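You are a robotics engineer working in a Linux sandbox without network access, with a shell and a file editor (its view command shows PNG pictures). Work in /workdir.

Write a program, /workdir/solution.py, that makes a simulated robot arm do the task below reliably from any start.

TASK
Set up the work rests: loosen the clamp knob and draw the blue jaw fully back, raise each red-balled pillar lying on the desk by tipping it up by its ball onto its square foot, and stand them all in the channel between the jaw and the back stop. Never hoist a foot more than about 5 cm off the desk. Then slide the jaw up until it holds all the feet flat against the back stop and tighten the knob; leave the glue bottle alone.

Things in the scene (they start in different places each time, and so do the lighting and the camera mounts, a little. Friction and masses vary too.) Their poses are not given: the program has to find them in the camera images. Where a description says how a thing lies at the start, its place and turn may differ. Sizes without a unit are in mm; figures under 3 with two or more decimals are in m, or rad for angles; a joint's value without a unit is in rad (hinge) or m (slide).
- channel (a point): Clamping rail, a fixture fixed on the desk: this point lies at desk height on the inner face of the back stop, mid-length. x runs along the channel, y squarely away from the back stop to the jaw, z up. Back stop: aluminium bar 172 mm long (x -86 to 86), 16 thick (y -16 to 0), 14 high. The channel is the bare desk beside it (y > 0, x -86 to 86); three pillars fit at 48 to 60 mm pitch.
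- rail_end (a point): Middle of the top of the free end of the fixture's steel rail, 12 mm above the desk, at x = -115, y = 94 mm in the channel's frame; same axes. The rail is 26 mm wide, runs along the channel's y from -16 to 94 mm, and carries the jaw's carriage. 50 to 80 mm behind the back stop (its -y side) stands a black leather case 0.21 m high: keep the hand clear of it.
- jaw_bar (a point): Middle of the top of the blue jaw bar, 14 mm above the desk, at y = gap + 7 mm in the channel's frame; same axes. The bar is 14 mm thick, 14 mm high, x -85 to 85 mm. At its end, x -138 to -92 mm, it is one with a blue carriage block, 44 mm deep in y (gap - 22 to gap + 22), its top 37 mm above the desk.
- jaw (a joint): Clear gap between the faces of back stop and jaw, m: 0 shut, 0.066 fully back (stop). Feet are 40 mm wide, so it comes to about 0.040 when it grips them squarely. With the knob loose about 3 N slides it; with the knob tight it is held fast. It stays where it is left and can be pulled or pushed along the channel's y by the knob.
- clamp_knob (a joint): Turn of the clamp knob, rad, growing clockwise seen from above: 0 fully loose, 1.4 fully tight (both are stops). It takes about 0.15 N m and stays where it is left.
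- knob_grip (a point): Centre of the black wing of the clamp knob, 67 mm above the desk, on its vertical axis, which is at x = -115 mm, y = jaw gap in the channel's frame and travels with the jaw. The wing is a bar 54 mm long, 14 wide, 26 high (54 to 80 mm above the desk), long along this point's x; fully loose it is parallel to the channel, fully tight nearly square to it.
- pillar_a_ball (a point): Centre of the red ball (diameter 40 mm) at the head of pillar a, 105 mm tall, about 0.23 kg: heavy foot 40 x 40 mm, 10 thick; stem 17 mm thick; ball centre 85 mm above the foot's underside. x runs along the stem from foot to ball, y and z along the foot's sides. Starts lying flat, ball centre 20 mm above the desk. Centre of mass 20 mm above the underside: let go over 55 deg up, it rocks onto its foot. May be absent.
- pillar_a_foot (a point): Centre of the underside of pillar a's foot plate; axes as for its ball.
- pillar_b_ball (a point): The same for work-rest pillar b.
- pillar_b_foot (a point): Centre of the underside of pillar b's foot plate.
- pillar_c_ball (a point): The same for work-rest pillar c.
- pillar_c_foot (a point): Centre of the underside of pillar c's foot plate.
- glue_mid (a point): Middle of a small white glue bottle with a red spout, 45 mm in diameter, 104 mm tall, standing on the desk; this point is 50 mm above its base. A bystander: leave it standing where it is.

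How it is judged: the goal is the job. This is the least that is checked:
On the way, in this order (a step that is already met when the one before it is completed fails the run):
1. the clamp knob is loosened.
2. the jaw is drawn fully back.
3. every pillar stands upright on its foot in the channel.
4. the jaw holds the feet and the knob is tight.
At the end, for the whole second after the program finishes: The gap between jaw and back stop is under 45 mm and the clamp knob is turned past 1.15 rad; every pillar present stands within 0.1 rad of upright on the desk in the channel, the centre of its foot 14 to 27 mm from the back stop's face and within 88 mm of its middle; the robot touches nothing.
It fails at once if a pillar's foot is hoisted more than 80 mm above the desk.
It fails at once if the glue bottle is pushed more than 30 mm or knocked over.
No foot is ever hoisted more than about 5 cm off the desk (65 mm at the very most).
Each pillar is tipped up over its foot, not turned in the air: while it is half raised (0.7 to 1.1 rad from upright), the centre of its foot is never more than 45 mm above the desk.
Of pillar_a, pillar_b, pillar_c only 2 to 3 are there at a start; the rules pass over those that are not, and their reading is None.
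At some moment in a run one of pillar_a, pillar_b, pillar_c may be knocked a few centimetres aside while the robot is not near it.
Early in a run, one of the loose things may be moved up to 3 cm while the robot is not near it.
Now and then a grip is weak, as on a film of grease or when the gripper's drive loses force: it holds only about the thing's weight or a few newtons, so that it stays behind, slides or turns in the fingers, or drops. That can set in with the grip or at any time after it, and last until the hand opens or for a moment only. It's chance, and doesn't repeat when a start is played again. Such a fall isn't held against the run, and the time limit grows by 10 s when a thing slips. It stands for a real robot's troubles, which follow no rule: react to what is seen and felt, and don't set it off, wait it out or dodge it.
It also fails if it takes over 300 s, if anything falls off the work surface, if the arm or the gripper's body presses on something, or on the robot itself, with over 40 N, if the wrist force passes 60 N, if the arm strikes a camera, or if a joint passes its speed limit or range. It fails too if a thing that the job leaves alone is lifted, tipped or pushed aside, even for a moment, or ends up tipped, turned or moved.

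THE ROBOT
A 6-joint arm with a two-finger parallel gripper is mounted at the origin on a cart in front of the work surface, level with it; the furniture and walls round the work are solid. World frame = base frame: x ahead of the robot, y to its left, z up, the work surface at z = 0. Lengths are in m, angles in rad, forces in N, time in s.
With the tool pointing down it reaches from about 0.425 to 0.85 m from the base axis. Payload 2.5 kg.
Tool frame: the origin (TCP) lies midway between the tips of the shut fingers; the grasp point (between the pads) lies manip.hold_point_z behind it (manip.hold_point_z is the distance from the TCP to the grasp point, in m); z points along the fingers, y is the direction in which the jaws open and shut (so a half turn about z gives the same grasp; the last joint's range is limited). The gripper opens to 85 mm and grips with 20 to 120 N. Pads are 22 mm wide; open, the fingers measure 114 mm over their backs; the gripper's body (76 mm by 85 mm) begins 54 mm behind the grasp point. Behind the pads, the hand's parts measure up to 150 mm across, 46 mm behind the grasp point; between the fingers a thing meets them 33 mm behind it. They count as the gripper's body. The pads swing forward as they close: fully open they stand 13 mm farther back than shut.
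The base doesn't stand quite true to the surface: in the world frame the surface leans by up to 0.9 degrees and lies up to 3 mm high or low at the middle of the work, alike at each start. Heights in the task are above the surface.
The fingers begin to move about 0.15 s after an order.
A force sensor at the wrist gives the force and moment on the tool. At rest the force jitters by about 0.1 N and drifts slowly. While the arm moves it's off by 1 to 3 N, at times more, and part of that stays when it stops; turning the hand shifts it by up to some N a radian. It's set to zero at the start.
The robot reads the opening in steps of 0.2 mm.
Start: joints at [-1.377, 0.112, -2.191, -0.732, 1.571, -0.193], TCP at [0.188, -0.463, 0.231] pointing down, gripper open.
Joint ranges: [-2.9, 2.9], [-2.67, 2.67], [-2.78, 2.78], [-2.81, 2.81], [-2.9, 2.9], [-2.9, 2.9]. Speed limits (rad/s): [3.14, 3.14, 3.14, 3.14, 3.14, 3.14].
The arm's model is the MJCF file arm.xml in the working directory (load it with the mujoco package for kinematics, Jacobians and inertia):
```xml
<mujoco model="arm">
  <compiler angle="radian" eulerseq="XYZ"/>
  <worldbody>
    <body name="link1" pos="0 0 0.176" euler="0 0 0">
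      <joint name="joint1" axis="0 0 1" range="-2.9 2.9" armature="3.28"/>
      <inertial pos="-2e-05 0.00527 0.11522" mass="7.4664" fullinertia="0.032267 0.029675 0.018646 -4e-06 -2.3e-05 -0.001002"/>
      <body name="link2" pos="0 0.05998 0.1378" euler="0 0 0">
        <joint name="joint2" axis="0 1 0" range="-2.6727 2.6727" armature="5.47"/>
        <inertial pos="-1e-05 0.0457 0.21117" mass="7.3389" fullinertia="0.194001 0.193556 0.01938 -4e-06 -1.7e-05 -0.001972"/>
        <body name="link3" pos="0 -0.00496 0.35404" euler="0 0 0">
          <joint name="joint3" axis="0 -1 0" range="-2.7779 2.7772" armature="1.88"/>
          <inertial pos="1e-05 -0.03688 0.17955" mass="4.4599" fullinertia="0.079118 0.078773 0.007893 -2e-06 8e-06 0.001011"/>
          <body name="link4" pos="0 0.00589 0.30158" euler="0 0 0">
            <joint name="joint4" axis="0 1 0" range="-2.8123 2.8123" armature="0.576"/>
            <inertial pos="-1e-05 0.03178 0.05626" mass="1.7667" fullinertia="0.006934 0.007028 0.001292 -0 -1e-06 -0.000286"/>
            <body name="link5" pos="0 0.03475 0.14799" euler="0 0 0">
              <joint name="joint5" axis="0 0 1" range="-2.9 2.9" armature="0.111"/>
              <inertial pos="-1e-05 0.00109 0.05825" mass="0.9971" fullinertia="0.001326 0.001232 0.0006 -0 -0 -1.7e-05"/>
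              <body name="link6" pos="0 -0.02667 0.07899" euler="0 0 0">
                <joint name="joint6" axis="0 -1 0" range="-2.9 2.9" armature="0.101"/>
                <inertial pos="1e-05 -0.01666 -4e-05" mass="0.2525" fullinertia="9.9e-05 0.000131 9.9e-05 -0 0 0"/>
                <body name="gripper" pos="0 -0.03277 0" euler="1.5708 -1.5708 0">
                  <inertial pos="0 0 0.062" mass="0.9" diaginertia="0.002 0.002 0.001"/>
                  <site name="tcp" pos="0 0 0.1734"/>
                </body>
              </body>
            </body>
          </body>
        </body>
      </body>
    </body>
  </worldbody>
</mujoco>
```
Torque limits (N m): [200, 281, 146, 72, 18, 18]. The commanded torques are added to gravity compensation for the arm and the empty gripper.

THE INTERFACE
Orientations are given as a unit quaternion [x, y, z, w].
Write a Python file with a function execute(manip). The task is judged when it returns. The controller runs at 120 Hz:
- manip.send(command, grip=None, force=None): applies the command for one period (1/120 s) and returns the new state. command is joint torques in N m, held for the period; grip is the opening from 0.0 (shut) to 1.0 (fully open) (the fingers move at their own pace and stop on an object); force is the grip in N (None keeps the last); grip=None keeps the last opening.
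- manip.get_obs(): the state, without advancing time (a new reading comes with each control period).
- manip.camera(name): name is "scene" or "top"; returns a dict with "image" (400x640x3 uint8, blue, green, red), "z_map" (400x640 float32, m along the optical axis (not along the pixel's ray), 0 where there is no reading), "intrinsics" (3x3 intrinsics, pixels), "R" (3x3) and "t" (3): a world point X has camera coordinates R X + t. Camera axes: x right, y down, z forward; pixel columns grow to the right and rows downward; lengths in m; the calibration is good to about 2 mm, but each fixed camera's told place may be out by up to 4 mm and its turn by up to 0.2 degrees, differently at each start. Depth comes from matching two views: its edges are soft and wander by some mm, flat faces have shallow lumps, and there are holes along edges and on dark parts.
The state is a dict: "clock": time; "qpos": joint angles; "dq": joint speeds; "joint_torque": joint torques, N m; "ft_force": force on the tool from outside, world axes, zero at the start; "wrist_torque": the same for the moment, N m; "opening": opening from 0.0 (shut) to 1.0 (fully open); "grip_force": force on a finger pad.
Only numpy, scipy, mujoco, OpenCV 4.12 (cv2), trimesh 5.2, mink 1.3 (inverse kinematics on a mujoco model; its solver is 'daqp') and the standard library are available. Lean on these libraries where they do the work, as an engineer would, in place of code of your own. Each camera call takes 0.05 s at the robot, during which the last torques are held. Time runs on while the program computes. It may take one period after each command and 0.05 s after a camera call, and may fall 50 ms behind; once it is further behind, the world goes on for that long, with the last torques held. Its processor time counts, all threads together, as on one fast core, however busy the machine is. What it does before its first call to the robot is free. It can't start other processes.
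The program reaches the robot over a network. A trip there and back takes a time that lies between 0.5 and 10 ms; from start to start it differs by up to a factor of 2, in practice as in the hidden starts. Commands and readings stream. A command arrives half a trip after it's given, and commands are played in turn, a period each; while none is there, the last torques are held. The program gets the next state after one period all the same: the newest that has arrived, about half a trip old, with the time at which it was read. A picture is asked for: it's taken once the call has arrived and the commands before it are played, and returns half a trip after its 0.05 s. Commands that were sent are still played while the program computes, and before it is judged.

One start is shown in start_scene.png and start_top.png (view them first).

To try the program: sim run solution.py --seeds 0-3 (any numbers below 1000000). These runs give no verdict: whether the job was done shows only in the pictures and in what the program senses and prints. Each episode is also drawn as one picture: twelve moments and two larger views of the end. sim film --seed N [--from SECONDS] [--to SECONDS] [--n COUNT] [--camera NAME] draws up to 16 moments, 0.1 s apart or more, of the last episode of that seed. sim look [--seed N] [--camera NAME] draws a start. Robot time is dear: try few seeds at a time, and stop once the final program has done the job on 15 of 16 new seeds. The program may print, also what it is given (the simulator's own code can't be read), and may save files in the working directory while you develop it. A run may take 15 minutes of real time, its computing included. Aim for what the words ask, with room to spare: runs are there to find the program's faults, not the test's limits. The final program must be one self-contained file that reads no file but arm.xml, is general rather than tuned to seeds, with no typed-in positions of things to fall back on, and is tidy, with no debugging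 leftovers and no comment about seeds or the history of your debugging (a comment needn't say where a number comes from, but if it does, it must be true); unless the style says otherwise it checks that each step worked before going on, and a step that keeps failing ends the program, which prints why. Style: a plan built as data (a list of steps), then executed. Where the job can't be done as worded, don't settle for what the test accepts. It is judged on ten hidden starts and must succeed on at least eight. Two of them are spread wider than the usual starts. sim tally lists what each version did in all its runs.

View /workdir/start_scene.png

View /workdir/start_top.png

```bash
cd /workdir; ls -la; cat arm.xml; sim --help; sim run --help; sim look --help; nproc
```

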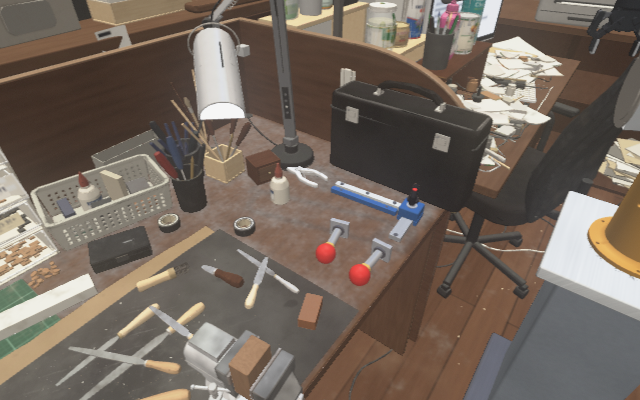

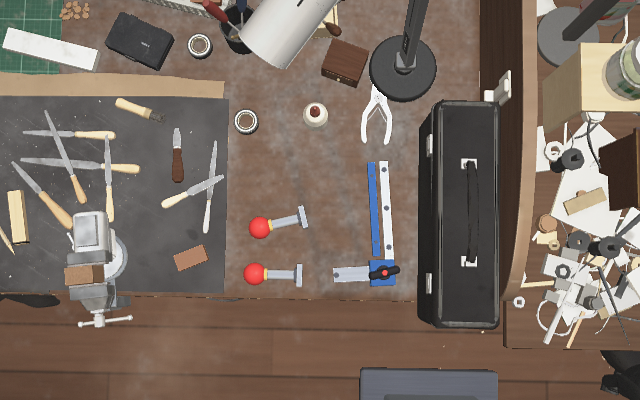

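```text
total 724
drwxr-xr-x  3 agent agent   4096 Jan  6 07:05 .
drwxr-xr-x 23 root  root    4096 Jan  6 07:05 ..
-rw-r--r--  1 agent agent   2103 Jan  1  1970 arm.xml
drwxr-xr-x  2 agent agent   4096 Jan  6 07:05 pics
-rw-r--r--  1 agent agent 365302 Jan  1  1970 start_scene.png
-rw-r--r--  1 agent agent 352510 Jan  1  1970 start_top.png
<mujoco model="arm">
  <compiler angle="radian" eulerseq="XYZ"/>
  <worldbody>
    <body name="link1" pos="0 0 0.176" euler="0 0 0">
      <joint name="joint1" axis="0 0 1" range="-2.9 2.9" armature="3.28"/>
      <inertial pos="-2e-05 0.00527 0.11522" mass="7.4664" fullinertia="0.032267 0.029675 0.018646 -4e-06 -2.3e-05 -0.001002"/>
      <body name="link2" pos="0 0.05998 0.1378" euler="0 0 0">
        <joint name="joint2" axis="0 1 0" range="-2.6727 2.6727" armature="5.47"/>
        <inertial pos="-1e-05 0.0457 0.21117" mass="7.3389" fullinertia="0.194001 0.193556 0.01938 -4e-06 -1.7e-05 -0.001972"/>
        <body name="link3" pos="0 -0.00496 0.35404" euler="0 0 0">
          <joint name="joint3" axis="0 -1 0" range="-2.7779 2.7772" armature="1.88"/>
          <inertial pos="1e-05 -0.03688 0.17955" mass="4.4599" fullinertia="0.079118 0.078773 0.007893 -2e-06 8e-06 0.001011"/>
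          <body name="link4" pos="0 0.00589 0.30158" euler="0 0 0">
            <joint name="joint4" axis="0 1 0" range="-2.8123 2.8123" armature="0.576"/>
            <inertial pos="-1e-05 0.03178 0.05626" mass="1.7667" fullinertia="0.006934 0.007028 0.001292 -0 -1e-06 -0.000286"/>
            <body name="link5" pos="0 0.03475 0.14799" euler="0 0 0">
              <joint name="joint5" axis="0 0 1" range="-2.9 2.9" armature="0.111"/>
              <inertial pos="-1e-05 0.00109 0.05825" mass="0.9971" fullinertia="0.001326 0.001232 0.0006 -0 -0 -1.7e-05"/>
              <body name="link6" pos="0 -0.02667 0.07899" euler="0 0 0">
                <joint name="joint6" axis="0 -1 0" range="-2.9 2.9" armature="0.101"/>
                <inertial pos="1e-05 -0.01666 -4e-05" mass="0.2525" fullinertia="9.9e-05 0.000131 9.9e-05 -0 0 0"/>
                <body name="gripper" pos="0 -0.03277 0" euler="1.5708 -1.5708 0">
                  <inertial pos="0 0 0.062" mass="0.9" diaginertia="0.002 0.002 0.001"/>
                  <site name="tcp" pos="0 0 0.1734"/>
                </body>
              </body>
            </body>
          </body>
        </body>
      </body>
    </body>
  </worldbody>
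</mujoco>usage: sim [-h] {run,look,film,tally} ...

positional arguments:
  {run,look,film,tally}

options:
  -h, --help            show this help message and exit
usage: sim run [-h] [--seeds SEEDS] [--film] program

positional arguments:
  program

options:
  -h, --help     show this help message and exit
  --seeds SEEDS
  --film
usage: sim look [-h] [--seed SEED] [--camera CAMERA]

options:
  -h, --help       show this help message and exit
  --seed SEED
  --camera CAMERA
4
```

```bash
cd /workdir; mkdir -p dev data; cat > dev/cap.py <<'E'
import numpy as np, pickle, time, os, glob
def execute(manip):
    print([a for a in dir(manip) if not a.startswith('_')], manip.hold_point_z)
    o=manip.get_obs(); print(o)
    d={'obs':o}
    for k in range(2):
      for n in ('top','scene'):
        d[n+str(k)]=manip.camera(n)
    i=len(glob.glob('/workdir/data/cap*.pkl'))
    pickle.dump(d,open('/workdir/data/cap%02d.pkl'%i,'wb'))
    print(i,manip.get_obs()['clock'])
E
time sim run dev/cap.py --seeds 0-1; ls data pics; sim tally; sim film --help
```

```text
seed 0: ran (1.52 s)
  peaks (forces smoothed over 0.04 s; joint_speed as a share of its limit): {'wrist_N': 1.32, 'joint_speed': 0.03}
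  printed:
    ['Unreachable', 'camera', 'get_obs', 'hold_point_z', 'send'] 0.0187
    {'clock': 0.0, 'qpos': array([-1.37744469,  0.11629866, -2.19833621, -0.72690113,  1.57082866,
           -0.19254074]), 'dq': array([ 1.12941853e-03, -6.53028711e-04, -2.28098979e-03, -9.44524562e-04,
           -1.87994094e-03, -7.40420897e-05]), 'joint_torque': array([-2.17137288e-01, -2.51945317e+01,  2.02843860e+01, -6.12203395e+00,
           -1.38017791e-02,  8.96657265e-03]), 'ft_force': array([0., 0., 0.]), 'wrist_torque': array([-4.72677921e-05, -6.65072936e-04,  4.02309536e-04]), 'grip_force': 0.0, 'opening': 0.9997189695550351}
    0 0.225
seed 1: ran (1.52 s)
  peaks (forces smoothed over 0.04 s; joint_speed as a share of its limit): {'wrist_N': 1.33, 'joint_speed': 0.03}
  printed:
    ['Unreachable', 'camera', 'get_obs', 'hold_point_z', 'send'] 0.0187
    {'clock': 0.0, 'qpos': array([-1.37742574,  0.11631602, -2.19836263, -0.72691999,  1.57083401,
           -0.19249062]), 'dq': array([-0.000424  ,  0.00044202, -0.00194967, -0.0001031 ,  0.00244274,
            0.00188601]), 'joint_torque': array([-2.12265308e-01, -2.52239925e+01,  2.02955055e+01, -6.11869747e+00,
            1.10247452e-02,  2.09015905e-02]), 'ft_force': array([0., 0., 0.]), 'wrist_torque': array([0.00770857, 0.00513875, 0.00290468]), 'grip_force': 0.0, 'opening': 0.9997189695550351}
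    1 0.2167
2 run
data:
cap00.pkl
cap01.pkl

pics:
version 1, dev/cap.py: 2 runs, on seeds 0-1; peak wrist force 1 N, highest fall 0 mm, largest shift of a thing to be left alone 0 mm
The program as it stands hasn't run.
usage: sim film [-h] [--seed SEED] [--from START] [--to STOP] [--n N]
                [--camera CAMERA]

options:
  -h, --help       show this help message and exit
  --seed SEED
  --from START
  --to STOP
  --n N
  --camera CAMERA

real	0m6.762s
user	0m0.030s
sys	0m0.000s
```

```bash
cd /workdir; sim run dev/cap.py --seeds 2-11 | grep -c ran; ls data pics; cat > dev/v.py <<'E'
import pickle,glob,numpy as np,cv2
np.set_printoptions(precision=4,suppress=True)
ims=[]
for f in sorted(glob.glob('data/cap*.pkl')):
    d=pickle.load(open(f,'rb'))
    c=d['top0']
    print(f,-c['R'].T@c['t'], -d['scene0']['R'].T@d['scene0']['t'])
    ims.append(cv2.resize(c['image'][70:320,180:480],None,fx=1.6,fy=1.6,interpolation=cv2.INTER_CUBIC))
for n in('top0','scene0'):print(d[n]['intrinsics'],d[n]['R'])
cv2.imwrite('data/m.png',np.vstack([np.hstack(ims[i:i+4]) for i in (0,4,8)]))
E
python dev/v.py
```

View /workdir/data/m.png

```text
10
data:
cap00.pkl
cap01.pkl
cap02.pkl
cap03.pkl
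cap04.pkl
cap05.pkl
cap06.pkl
cap07.pkl
cap08.pkl
cap09.pkl
cap10.pkl
cap11.pkl

pics:
data/cap00.pkl [0.4032 0.3062 1.3755] [0.169  0.8274 0.5712]
data/cap01.pkl [0.4054 0.2948 1.3726] [0.1842 0.8452 0.5759]
data/cap02.pkl [0.3794 0.2941 1.4006] [0.173  0.8541 0.5746]
data/cap03.pkl [0.4069 0.2943 1.37  ] [0.1798 0.8487 0.5955]
data/cap04.pkl [0.3897 0.2881 1.3991] [0.1648 0.8254 0.5817]
data/cap05.pkl [0.4053 0.2876 1.3946] [0.1737 0.8367 0.5859]
data/cap06.pkl [0.4067 0.3061 1.3677] [0.1563 0.8324 0.5706]
data/cap07.pkl [0.3882 0.2757 1.3964] [0.1859 0.8541 0.5977]
data/cap08.pkl [0.3798 0.3018 1.3898] [0.1524 0.8432 0.5934]
data/cap09.pkl [0.375  0.2881 1.3975] [0.1673 0.8581 0.5722]
data/cap10.pkl [0.3932 0.2912 1.4025] [0.1558 0.8467 0.5705]
data/cap11.pkl [0.383  0.2924 1.3695] [0.1564 0.8505 0.5936]
[[763.3675   0.     319.4552]
 [  0.     763.3675 188.6626]
 [  0.       0.       1.    ]] [[ 0.0096 -1.     -0.0024]
 [-0.9885 -0.0091 -0.1507]
 [ 0.1507  0.0038 -0.9886]]
[[387.5381   0.     318.1141]
 [  0.     387.5381 196.5887]
 [  0.       0.       1.    ]] [[-0.7969 -0.6041  0.0103]
 [-0.3748  0.4809 -0.7926]
 [ 0.4739 -0.6355 -0.6096]]
```

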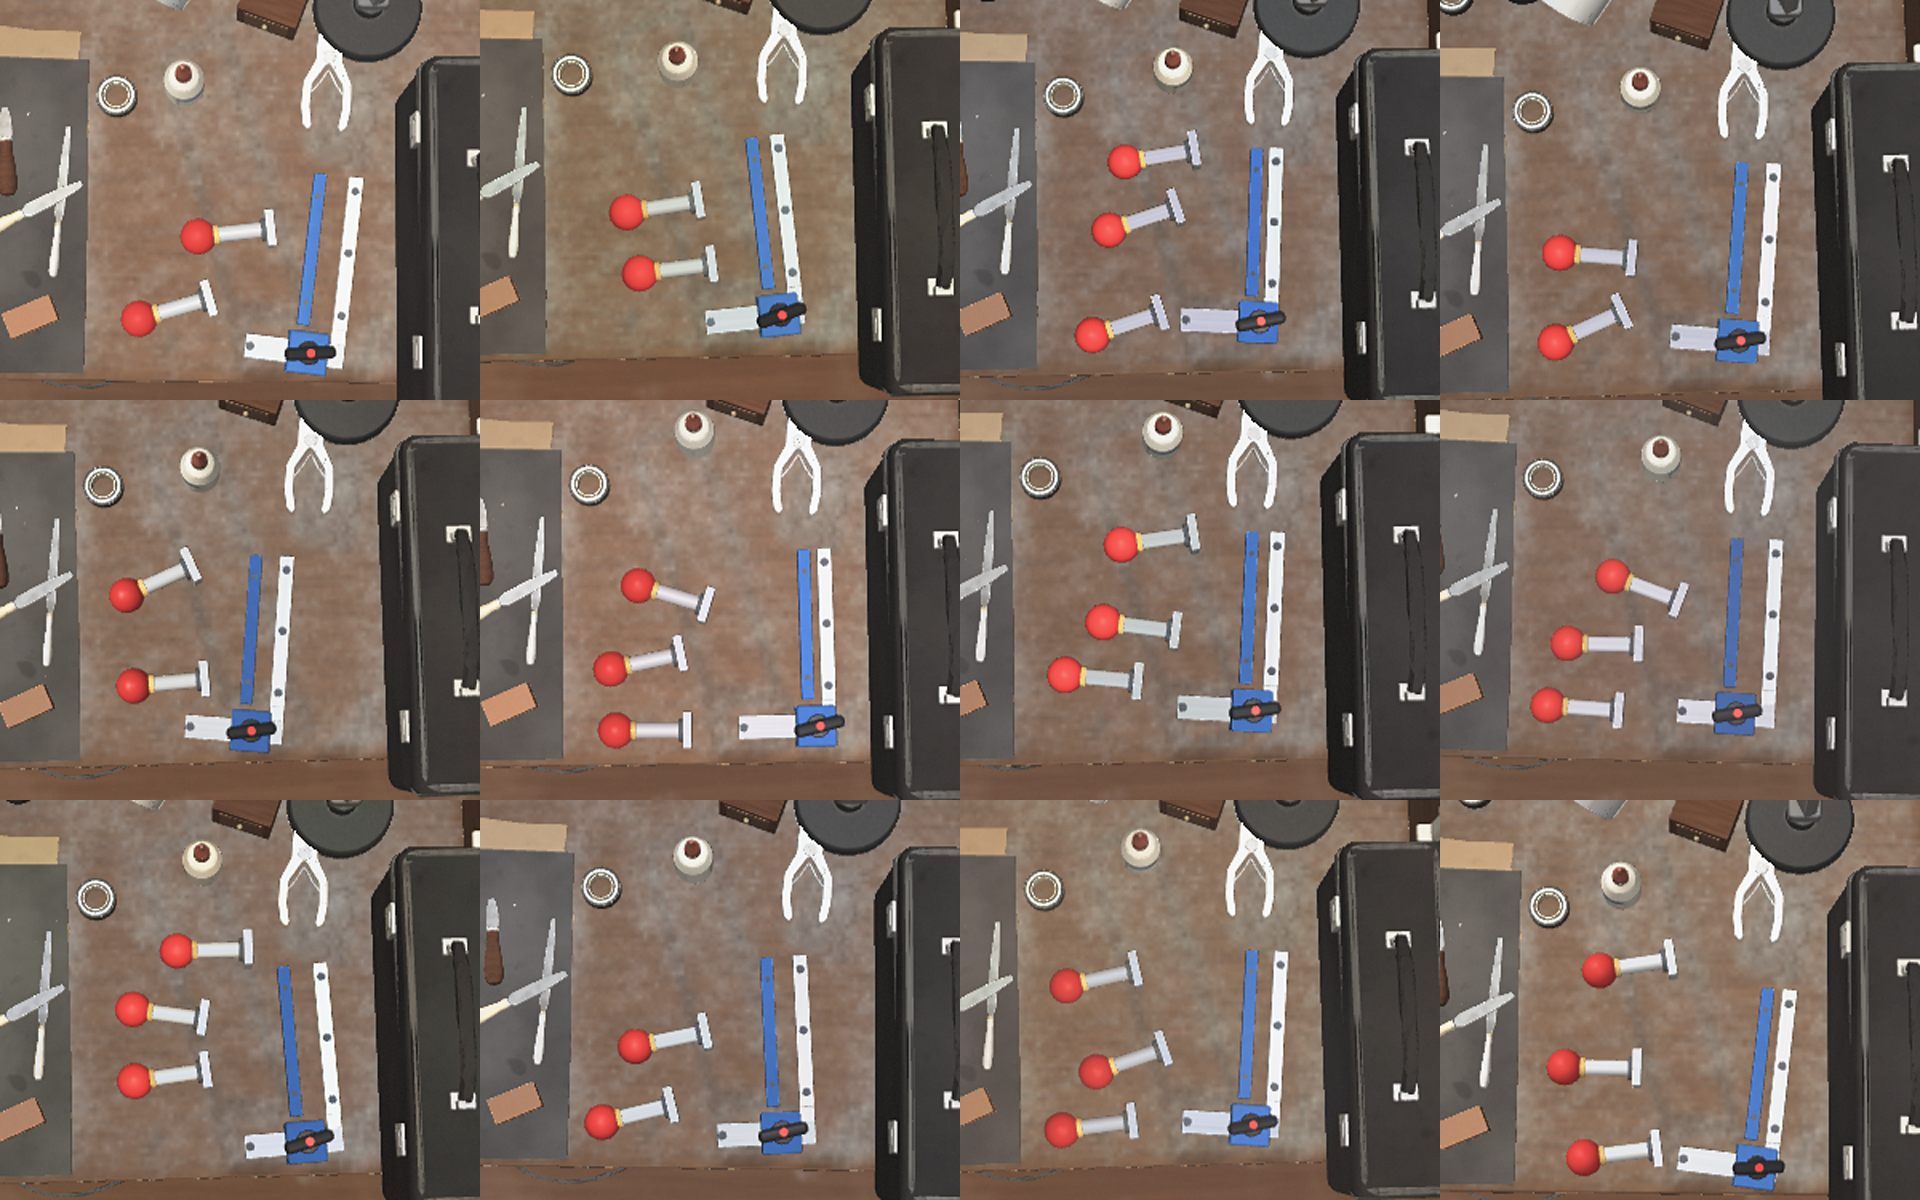

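```bash
cd /workdir; cat > dev/v2.py <<'E'
import pickle,sys,numpy as np,cv2
def cloud(c):
    K=c['intrinsics'];z=c['z_map'];v,u=np.mgrid[:400,:640]
    P=np.stack([(u-K[0,2])/K[0,0]*z,(v-K[1,2])/K[1,1]*z,z],-1)
    return (P-c['t'])@c['R']
d=pickle.load(open('data/cap%s.pkl'%sys.argv[1],'rb'))
rows=[]
for n,(y0,y1,x0,x1) in (('top0',(90,310,200,460)),('scene0',(110,330,240,500))):
    c=d[n];P=cloud(c)
    h=cv2.applyColorMap(np.clip((P[...,2]+.01)/.09*255,0,255).astype(np.uint8),cv2.COLORMAP_TURBO);h[c['z_map']==0]=0
    rows.append(np.hstack([cv2.resize(a[y0:y1,x0:x1],None,fx=3.6,fy=3.6,interpolation=cv2.INTER_NEAREST) for a in (c['image'],h)]))
    for (u,v) in ((230,290),(410,290),(230,110),(410,150),(440,200)):
        if n=='top0':print(u,v,P[v,u])
cv2.imwrite('data/m.png',np.vstack(rows))
E
python dev/v2.py 08
```

View /workdir/data/m.png

```text
230 290 [0.40135502 0.44952328 0.00218445]
410 290 [ 0.39265608  0.12459492 -0.00283112]
230 110 [0.73370387 0.44608128 0.00264855]
410 150 [0.64891894 0.11430685 0.00539492]
440 200 [0.52808469 0.09933769 0.21390719]
```

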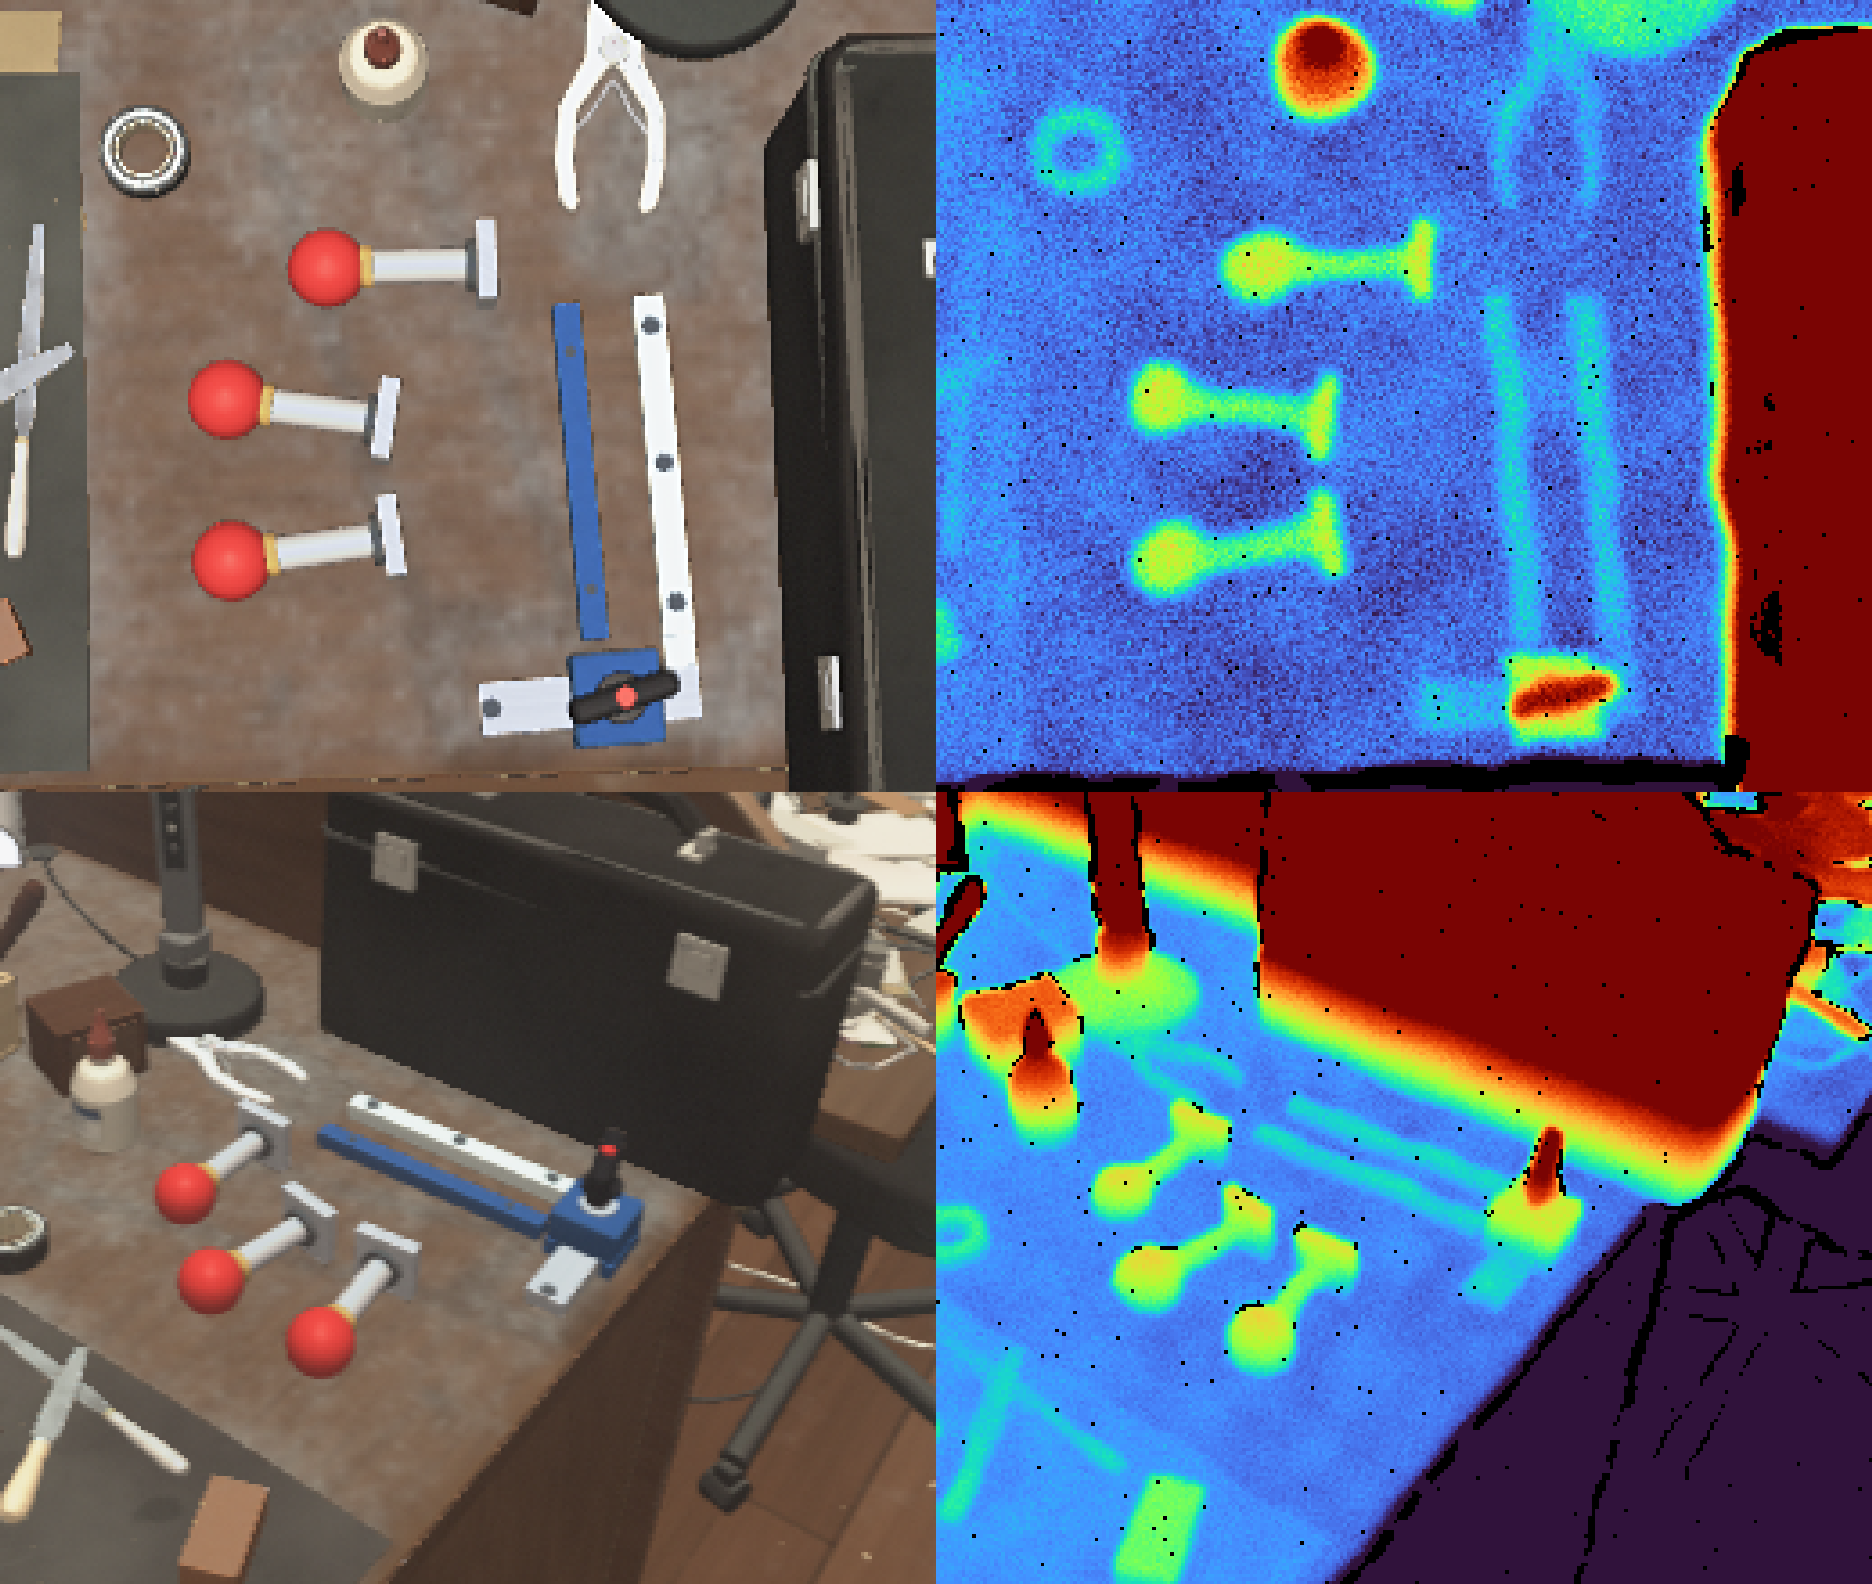

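```bash
cd /workdir; cat > dev/v3.py <<'E'
import pickle,sys,numpy as np,cv2,mujoco
np.set_printoptions(precision=3,suppress=True)
def cloud(c):
    K=c['intrinsics'];z=c['z_map'];v,u=np.mgrid[:400,:640]
    P=np.stack([(u-K[0,2])/K[0,0]*z,(v-K[1,2])/K[1,1]*z,z],-1)
    return ((P-c['t'])@c['R'])[z>0]
d=pickle.load(open('data/cap05.pkl','rb'))
P=np.vstack([cloud(d[k]) for k in('top0','scene0')])
H=np.full((260,320),-1.)
i=((1.1-P[:,0])/.005).astype(int);j=((0.9-P[:,1])/.005).astype(int)
k=(i>=0)&(i<260)&(j>=0)&(j<320)
np.maximum.at(H,(i[k],j[k]),P[k,2])
h=cv2.applyColorMap(np.clip((H+.05)/.55*255,0,255).astype(np.uint8),cv2.COLORMAP_TURBO);h[H<-.1]=0
h=cv2.resize(h,None,fx=4,fy=4,interpolation=0)
for x in np.arange(0,1.1,.1):
  for y in np.arange(-.6,.9,.1):
    p=(int((0.9-y)*800),int((1.1-x)*800));cv2.circle(h,p,2,(255,255,255),-1)
    cv2.putText(h,'%.1f,%.1f'%(x,y),p,0,.33,(255,255,255))
    v=H[p[1]//4-1:p[1]//4+2,p[0]//4-1:p[0]//4+2]
    if v.size and v.max()>.03:cv2.putText(h,'%.2f'%v.max(),(p[0],p[1]+14),0,.45,(255,0,255))
cv2.imwrite('data/m.png',h)
m=mujoco.MjModel.from_xml_path('arm.xml');D=mujoco.MjData(m);D.qpos[:]=d['obs']['qpos'];mujoco.mj_forward(m,D)
print(D.xpos,D.site_xpos,D.site_xmat.reshape(3,3));M=np.zeros((6,6));mujoco.mj_fullM(m,M,D.qM) if hasattr(D,'qM') else None;print(M,D.qfrc_bias,mujoco.__version__)
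E
python dev/v3.py
```

View /workdir/data/m.png

```text
[[ 0.     0.     0.   ]
 [ 0.     0.     0.176]
 [ 0.059  0.012  0.314]
 [ 0.062 -0.03   0.665]
 [ 0.11  -0.246  0.461]
 [ 0.173 -0.385  0.459]
 [ 0.188 -0.462  0.431]
 [ 0.188 -0.461  0.398]] [[ 0.187 -0.459  0.225]] [[ 0.376 -0.926 -0.003]
 [-0.926 -0.376  0.017]
 [-0.017 -0.003 -1.   ]]
Traceback (most recent call last):
  File "/workdir/dev/v3.py", line 23, in <module>
    print(D.xpos,D.site_xpos,D.site_xmat.reshape(3,3));M=np.zeros((6,6));mujoco.mj_fullM(m,M,D.qM) if hasattr(D,'qM') else None;print(M,D.qfrc_bias,mujoco.__version__)
                                                                         ~~~~~~~~~~~~~~~^^^^^^^^^^
TypeError: mj_fullM(): incompatible function arguments. The following argument types are supported:
    1. (m: mujoco._structs.MjModel, d: mujoco._structs.MjData, dst: typing.Annotated[numpy.typing.NDArray[numpy.float64], "[m, n]", "flags.writeable", "flags.c_contiguous"]) -> None

Invoked with: <mujoco._structs.MjModel object at 0x7f85d13269b0>, array([[0., 0., 0., 0., 0., 0.],
       [0., 0., 0., 0., 0., 0.],
       [0., 0., 0., 0., 0., 0.],
       [0., 0., 0., 0., 0., 0.],
       [0., 0., 0., 0., 0., 0.],
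       [0., 0., 0., 0., 0., 0.]]), array([ 4.307,  7.186, -0.226,  2.893, -0.579, -0.097,  0.708, -0.283,
        0.261,  0.012,  0.127,  0.   , -0.   ,  0.   ,  0.058,  0.102,
        0.   ,  0.   ,  0.   ,  0.   , -0.001])
```

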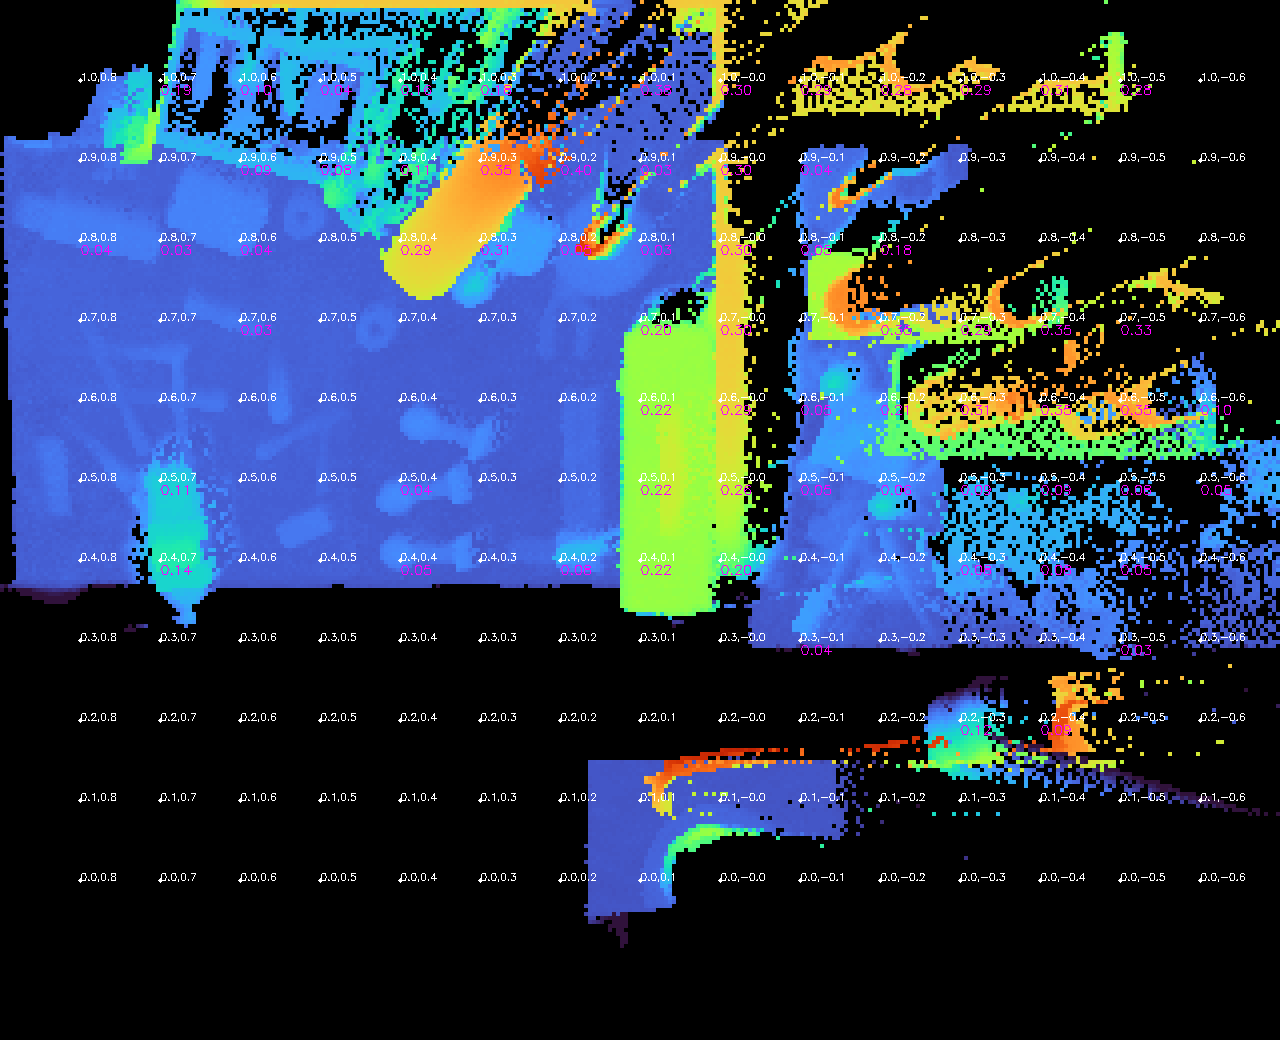

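```bash
cd /workdir; cat > dev/ident.py <<'E'
import numpy as np, pickle, mujoco, mink
from scipy.spatial.transform import Rotation as Rot
m=mujoco.MjModel.from_xml_path('arm.xml');D=mujoco.MjData(m);m.opt.gravity[:]=0
def ik(p,yaw,q):
    c=mink.Configuration(m,q);t=mink.FrameTask('tcp','site',1,1)
    R=Rot.from_euler('z',yaw).as_matrix()@np.diag([1,-1,-1.])
    t.set_target(mink.SE3.from_rotation_and_translation(mink.SO3.from_matrix(R),np.array(p)))
    for i in range(60):c.integrate_inplace(.3*mink.solve_ik(c,[t],1,'daqp',1e-6),1)
    return c.q.copy()
q0=np.array([-1.377, 0.112, -2.191, -0.732, 1.571, -0.193])
q1=ik([.188,-.44,.38],-1.18,q0);q2=q1.copy();q2[0]+=1.4
q3=ik([.45,.3,.3],0,q2);q4=ik([.47,.32,.27],.3,q3);q5=ik([.55,.3,.2],-1.57,q4);q6=ik([.45,.3,.2],0,q5)
def execute(manip):
    print(q1,q3,q5)
    s=manip.get_obs();log=[];qa=s['qpos'].copy();M=np.zeros((6,6));ims=[]
    for qb,T,g in((qa,.5,1),(q1,1.2,1),(q2,2,1),(q3,1.2,1),(q4,2,.6),(q3,2,.2),(q5,1.5,0),(q6,1.5,1)):
        n=int(T*120)
        for i in range(n+60):
            u=min(i/n,1);a=10*u**3-15*u**4+6*u**5;b=(30*u*u-60*u**3+30*u**4)/T;c=(60*u-180*u*u+120*u**3)/T/T
            qd=qa+a*(qb-qa);v=b*(qb-qa);ac=c*(qb-qa)
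            D.qpos[:]=s['qpos'];D.qvel[:]=s['dq'];mujoco.mj_forward(m,D);mujoco.mj_fullM(m,D,M)
            tau=M@(ac+500*(qd-s['qpos'])+36*(v-s['dq']))+D.qfrc_bias
            log.append(np.r_[s['clock'],s['qpos'],s['dq'],qd,v,tau,s['joint_torque'],s['ft_force'],s['wrist_torque'],s['opening'],s['grip_force']])
            s=manip.send(tau,g,20)
        qa=qb
    ims=[manip.camera(k) for k in('top','scene')]
    pickle.dump((np.array(log),ims),open('/workdir/data/id.pkl','wb'))
E
sim run dev/ident.py --seeds 0; python -c "import matplotlib; print(matplotlib.__version__)"; ls pics
```

```text
seed 0: ran (17.32 s)
  peaks (forces smoothed over 0.04 s; joint_speed as a share of its limit): {'wrist_N': 1.36, 'joint_speed': 0.6}
  printed:
    [-1.36828251 -0.15729316 -1.89676909 -0.16868029  1.57079272 -0.18828619] [ 0.41019209  0.0984458  -1.93012987 -0.45777788  1.57079296  0.41018842] [ 0.346057    0.47695353 -1.79907558 -0.70522932  1.57079757  1.91605332]
seed 0 drawn, picture: /workdir/pics/film_13_0.png
1 run
film_13_0.png
Traceback (most recent call last):
  File "<string>", line 1, in <module>
    import matplotlib; print(matplotlib.__version__)
    ^^^^^^^^^^^^^^^^^
ModuleNotFoundError: No module named 'matplotlib'
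```

```bash
cd /workdir; cat > dev/plot.py <<'E'
import numpy as np,cv2
COL=[(0,0,220),(0,160,0),(220,0,0),(0,160,200),(200,0,200),(160,160,0),(0,0,0)]
def plot(t,panels,fn='data/m.png',W=1600,H=230):
    out=[]
    for name,Y in panels:
        Y=np.asarray(Y).reshape(len(t),-1);im=np.full((H,W,3),255,np.uint8)
        lo,hi=np.nanmin(Y),np.nanmax(Y);hi=max(hi,lo+1e-9)
        X=((t-t[0])/(t[-1]-t[0])*(W-70)+60)
        for v in np.linspace(lo,hi,5):
            y=int(H-15-(v-lo)/(hi-lo)*(H-30));cv2.line(im,(60,y),(W,y),(225,)*3);cv2.putText(im,'%.4g'%v,(0,y+4),0,.38,(0,0,0))
        st=max(1,int((t[-1]-t[0])/25))
        for s in np.arange(np.ceil(t[0]),t[-1],st):
            x=int((s-t[0])/(t[-1]-t[0])*(W-70)+60);cv2.line(im,(x,0),(x,H),(225,)*3);cv2.putText(im,'%d'%s,(x,H-2),0,.38,(0,0,0))
        for k in range(Y.shape[1]):
            cv2.polylines(im,[np.c_[X,H-15-(np.nan_to_num(Y[:,k])-lo)/(hi-lo)*(H-30)].astype(np.int32)],False,COL[k%7],1,cv2.LINE_AA)
        cv2.putText(im,name,(70,14),0,.5,(0,0,0));out.append(im)
    cv2.imwrite(fn,np.vstack(out))
E
cat > dev/a.py <<'E'
import pickle,numpy as np,mujoco
from plot import plot
np.set_printoptions(precision=3,suppress=True)
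L,ims=pickle.load(open('data/id.pkl','rb'))
t=L[:,0];q,dq,qd,v,tau,jt=[L[:,1+6*i:7+6*i] for i in range(6)];F=L[:,37:40];Mo=L[:,40:43]
print(np.unique(np.round(np.diff(t),4),return_counts=True))
plot(t,[('err',qd-q),('dq',dq),('tau',tau),('F',F),('M',Mo),('open',L[:,43])])
m=mujoco.MjModel.from_xml_path('arm.xml');D=mujoco.MjData(m);m.opt.gravity[:]=0
from scipy.ndimage import gaussian_filter1d as g
a=np.gradient(g(dq,4,axis=0),1/120,axis=0);r=[]
for i in range(len(t)):
    D.qpos[:]=q[i];D.qvel[:]=dq[i];D.qacc[:]=a[i];mujoco.mj_inverse(m,D);r.append(D.qfrc_inverse.copy())
r=g(np.roll(tau,1,0),4,axis=0)-np.array(r)
for j in range(6):
    k=abs(g(dq[:,j],4))>.02
    if k.sum()>10:print(j,k.sum(),np.linalg.lstsq(np.c_[np.sign(dq[k,j]),dq[k,j],np.ones(k.sum())],r[k,j],rcond=None)[0],dq[-30:,j].std(),q[-20:,j].std()*1e3)
E
python dev/a.py
```

View /workdir/data/m.png

View /workdir/pics/film_13_0.png

```text
(array([0.008, 0.008]), array([1271,  636]))
0 611 [2.759 2.443 0.023] 0.0012876613976315538 0.017264799256681194
1 908 [5.658 3.261 0.01 ] 0.0009534585200730056 0.015118195693081978
2 668 [2.395 1.343 0.011] 0.0010231491669330448 0.018087973371539966
3 860 [ 1.571  1.055 -0.004] 0.0012211924302786017 0.013578942430517374
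5 836 [0.351 0.174 0.001] 0.0010718649855042343 0.01841000592394239
```

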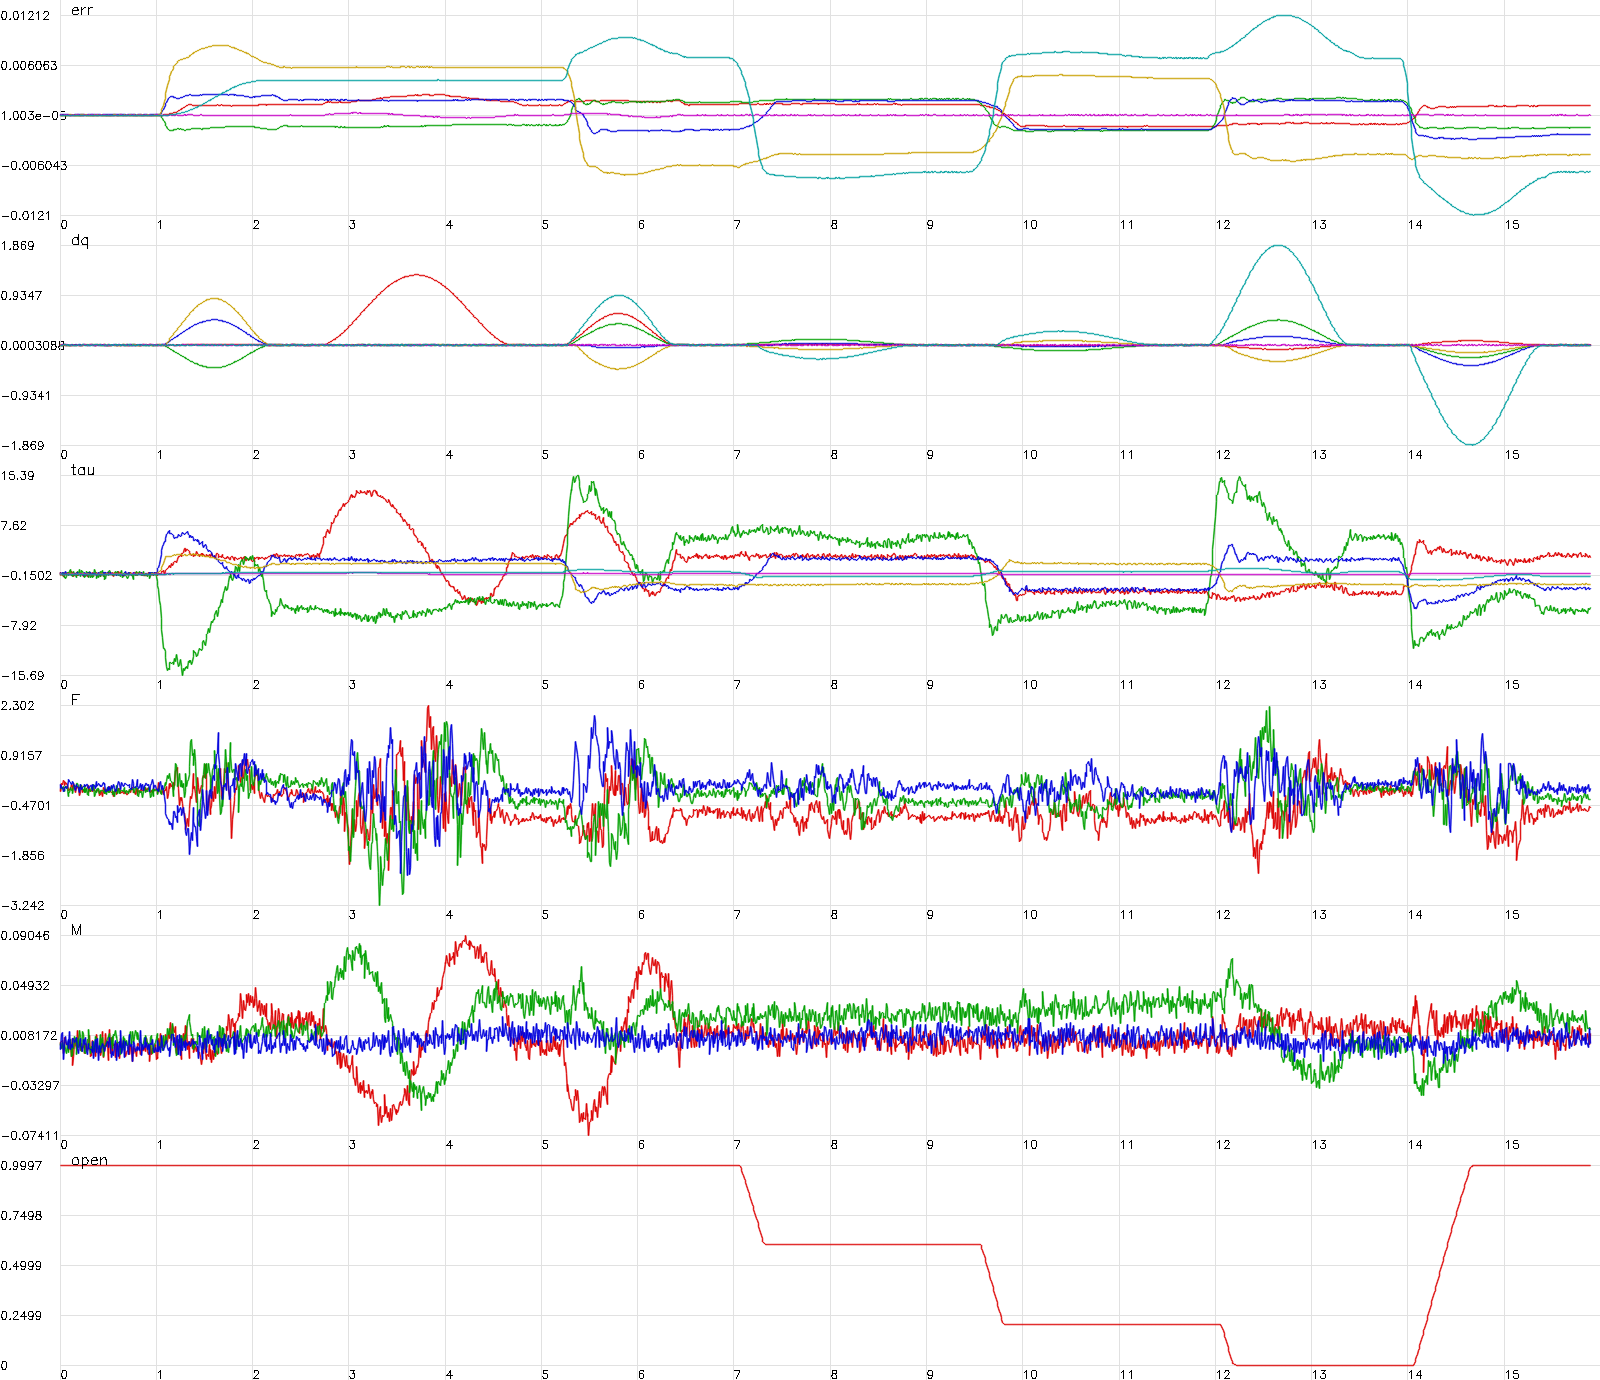

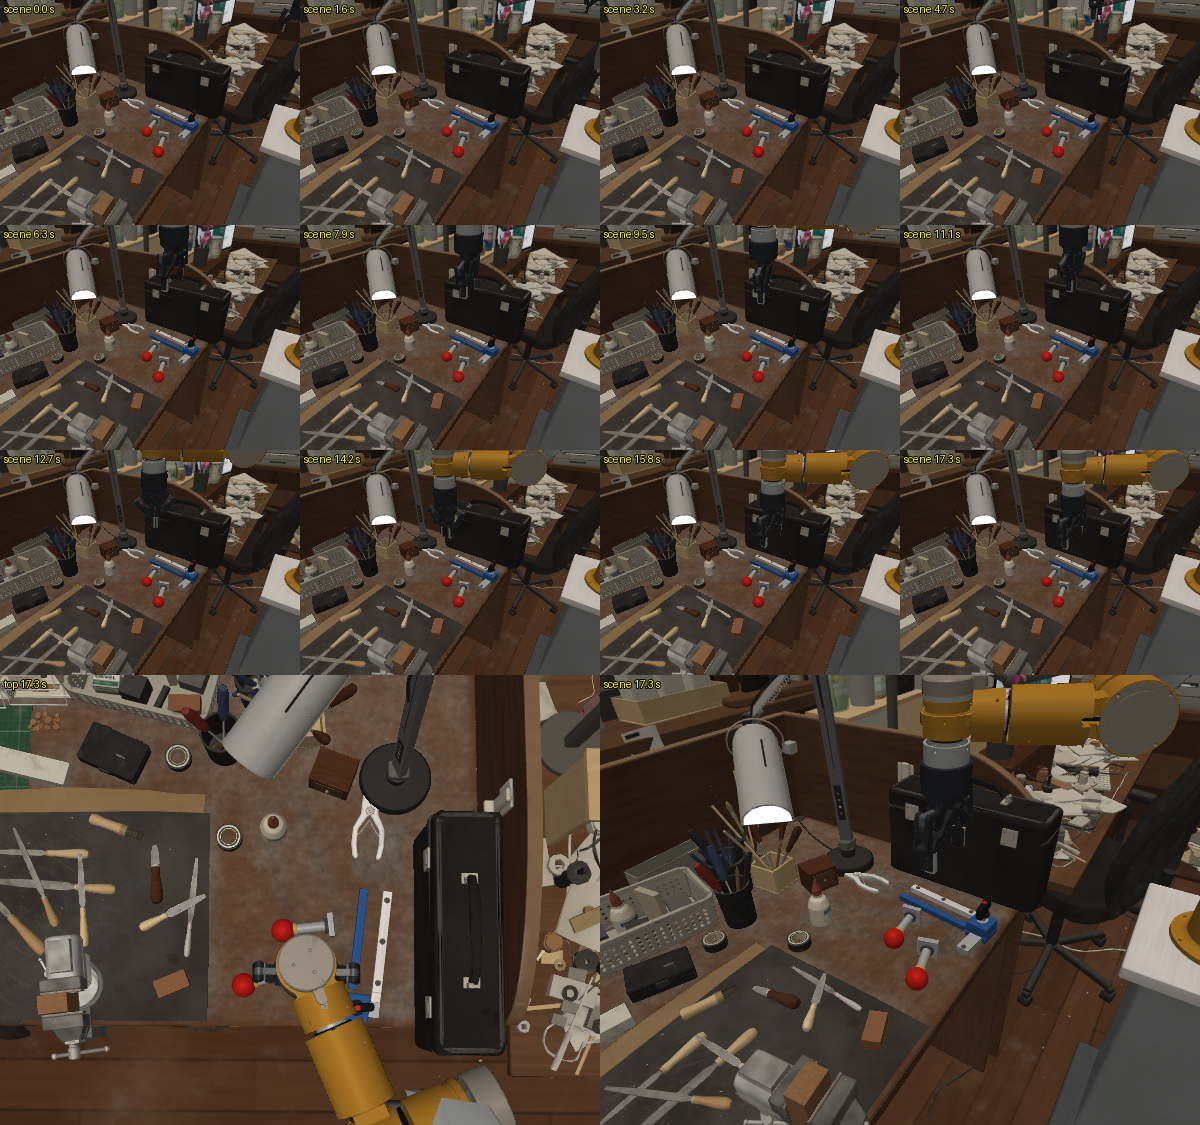

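```bash
cd /workdir; cat > dev/a2.py <<'E'
import pickle,numpy as np,mujoco,cv2
L,ims=pickle.load(open('data/id.pkl','rb'))
m=mujoco.MjModel.from_xml_path('arm.xml');D=mujoco.MjData(m);D.qpos[:]=L[-1,1:7];mujoco.mj_forward(m,D)
R=D.body('link4').xmat.reshape(3,3);p=D.body('link4').xpos
im=np.full((1000,1400,3),255,np.uint8)
for c in ims:
    K=c['intrinsics'];z=c['z_map'];v,u=np.mgrid[:400,:640]
    P=np.stack([(u-K[0,2])/K[0,0]*z,(v-K[1,2])/K[1,1]*z,z],-1);P=(P-c['t'])@c['R']
    Q=(P-p)@R;k=(z>0)&(abs(Q[...,1])<.16)&(Q[...,2]>-.15)&(Q[...,2]<.32)&(Q[...,0]<.15)&(Q[...,0]>-.2)
    for q,col in zip(Q[k],c['image'][k]):
        cv2.circle(im,(int(400+q[2]*2500),int(250+q[0]*2500*.8)),2,col.tolist(),-1)
        cv2.circle(im,(int(400+q[2]*2500),int(780-q[1]*2000)),2,col.tolist(),-1)
for a in np.arange(-.1,.11,.05):
    for y0,s in((250,1),(780,-1)):
        y=int(y0+s*a*2000);cv2.line(im,(0,y),(1400,y),(255,0,0));cv2.putText(im,'%.2f'%a,(0,y),0,.5,(0,0,0))
for a in np.arange(-.1,.31,.05):cv2.line(im,(int(400+a*2500),0),(int(400+a*2500),1000),(255,0,0))
cv2.imwrite('data/m.png',im);print(R)
E
python dev/a2.py
```

View /workdir/data/m.png

```text
[[-3.67149220e-03 -3.97701676e-01  9.17507437e-01]
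 [-1.59142787e-03  9.17514783e-01  3.97698491e-01]
 [-9.99991994e-01  2.77555756e-17 -4.00156190e-03]]
```

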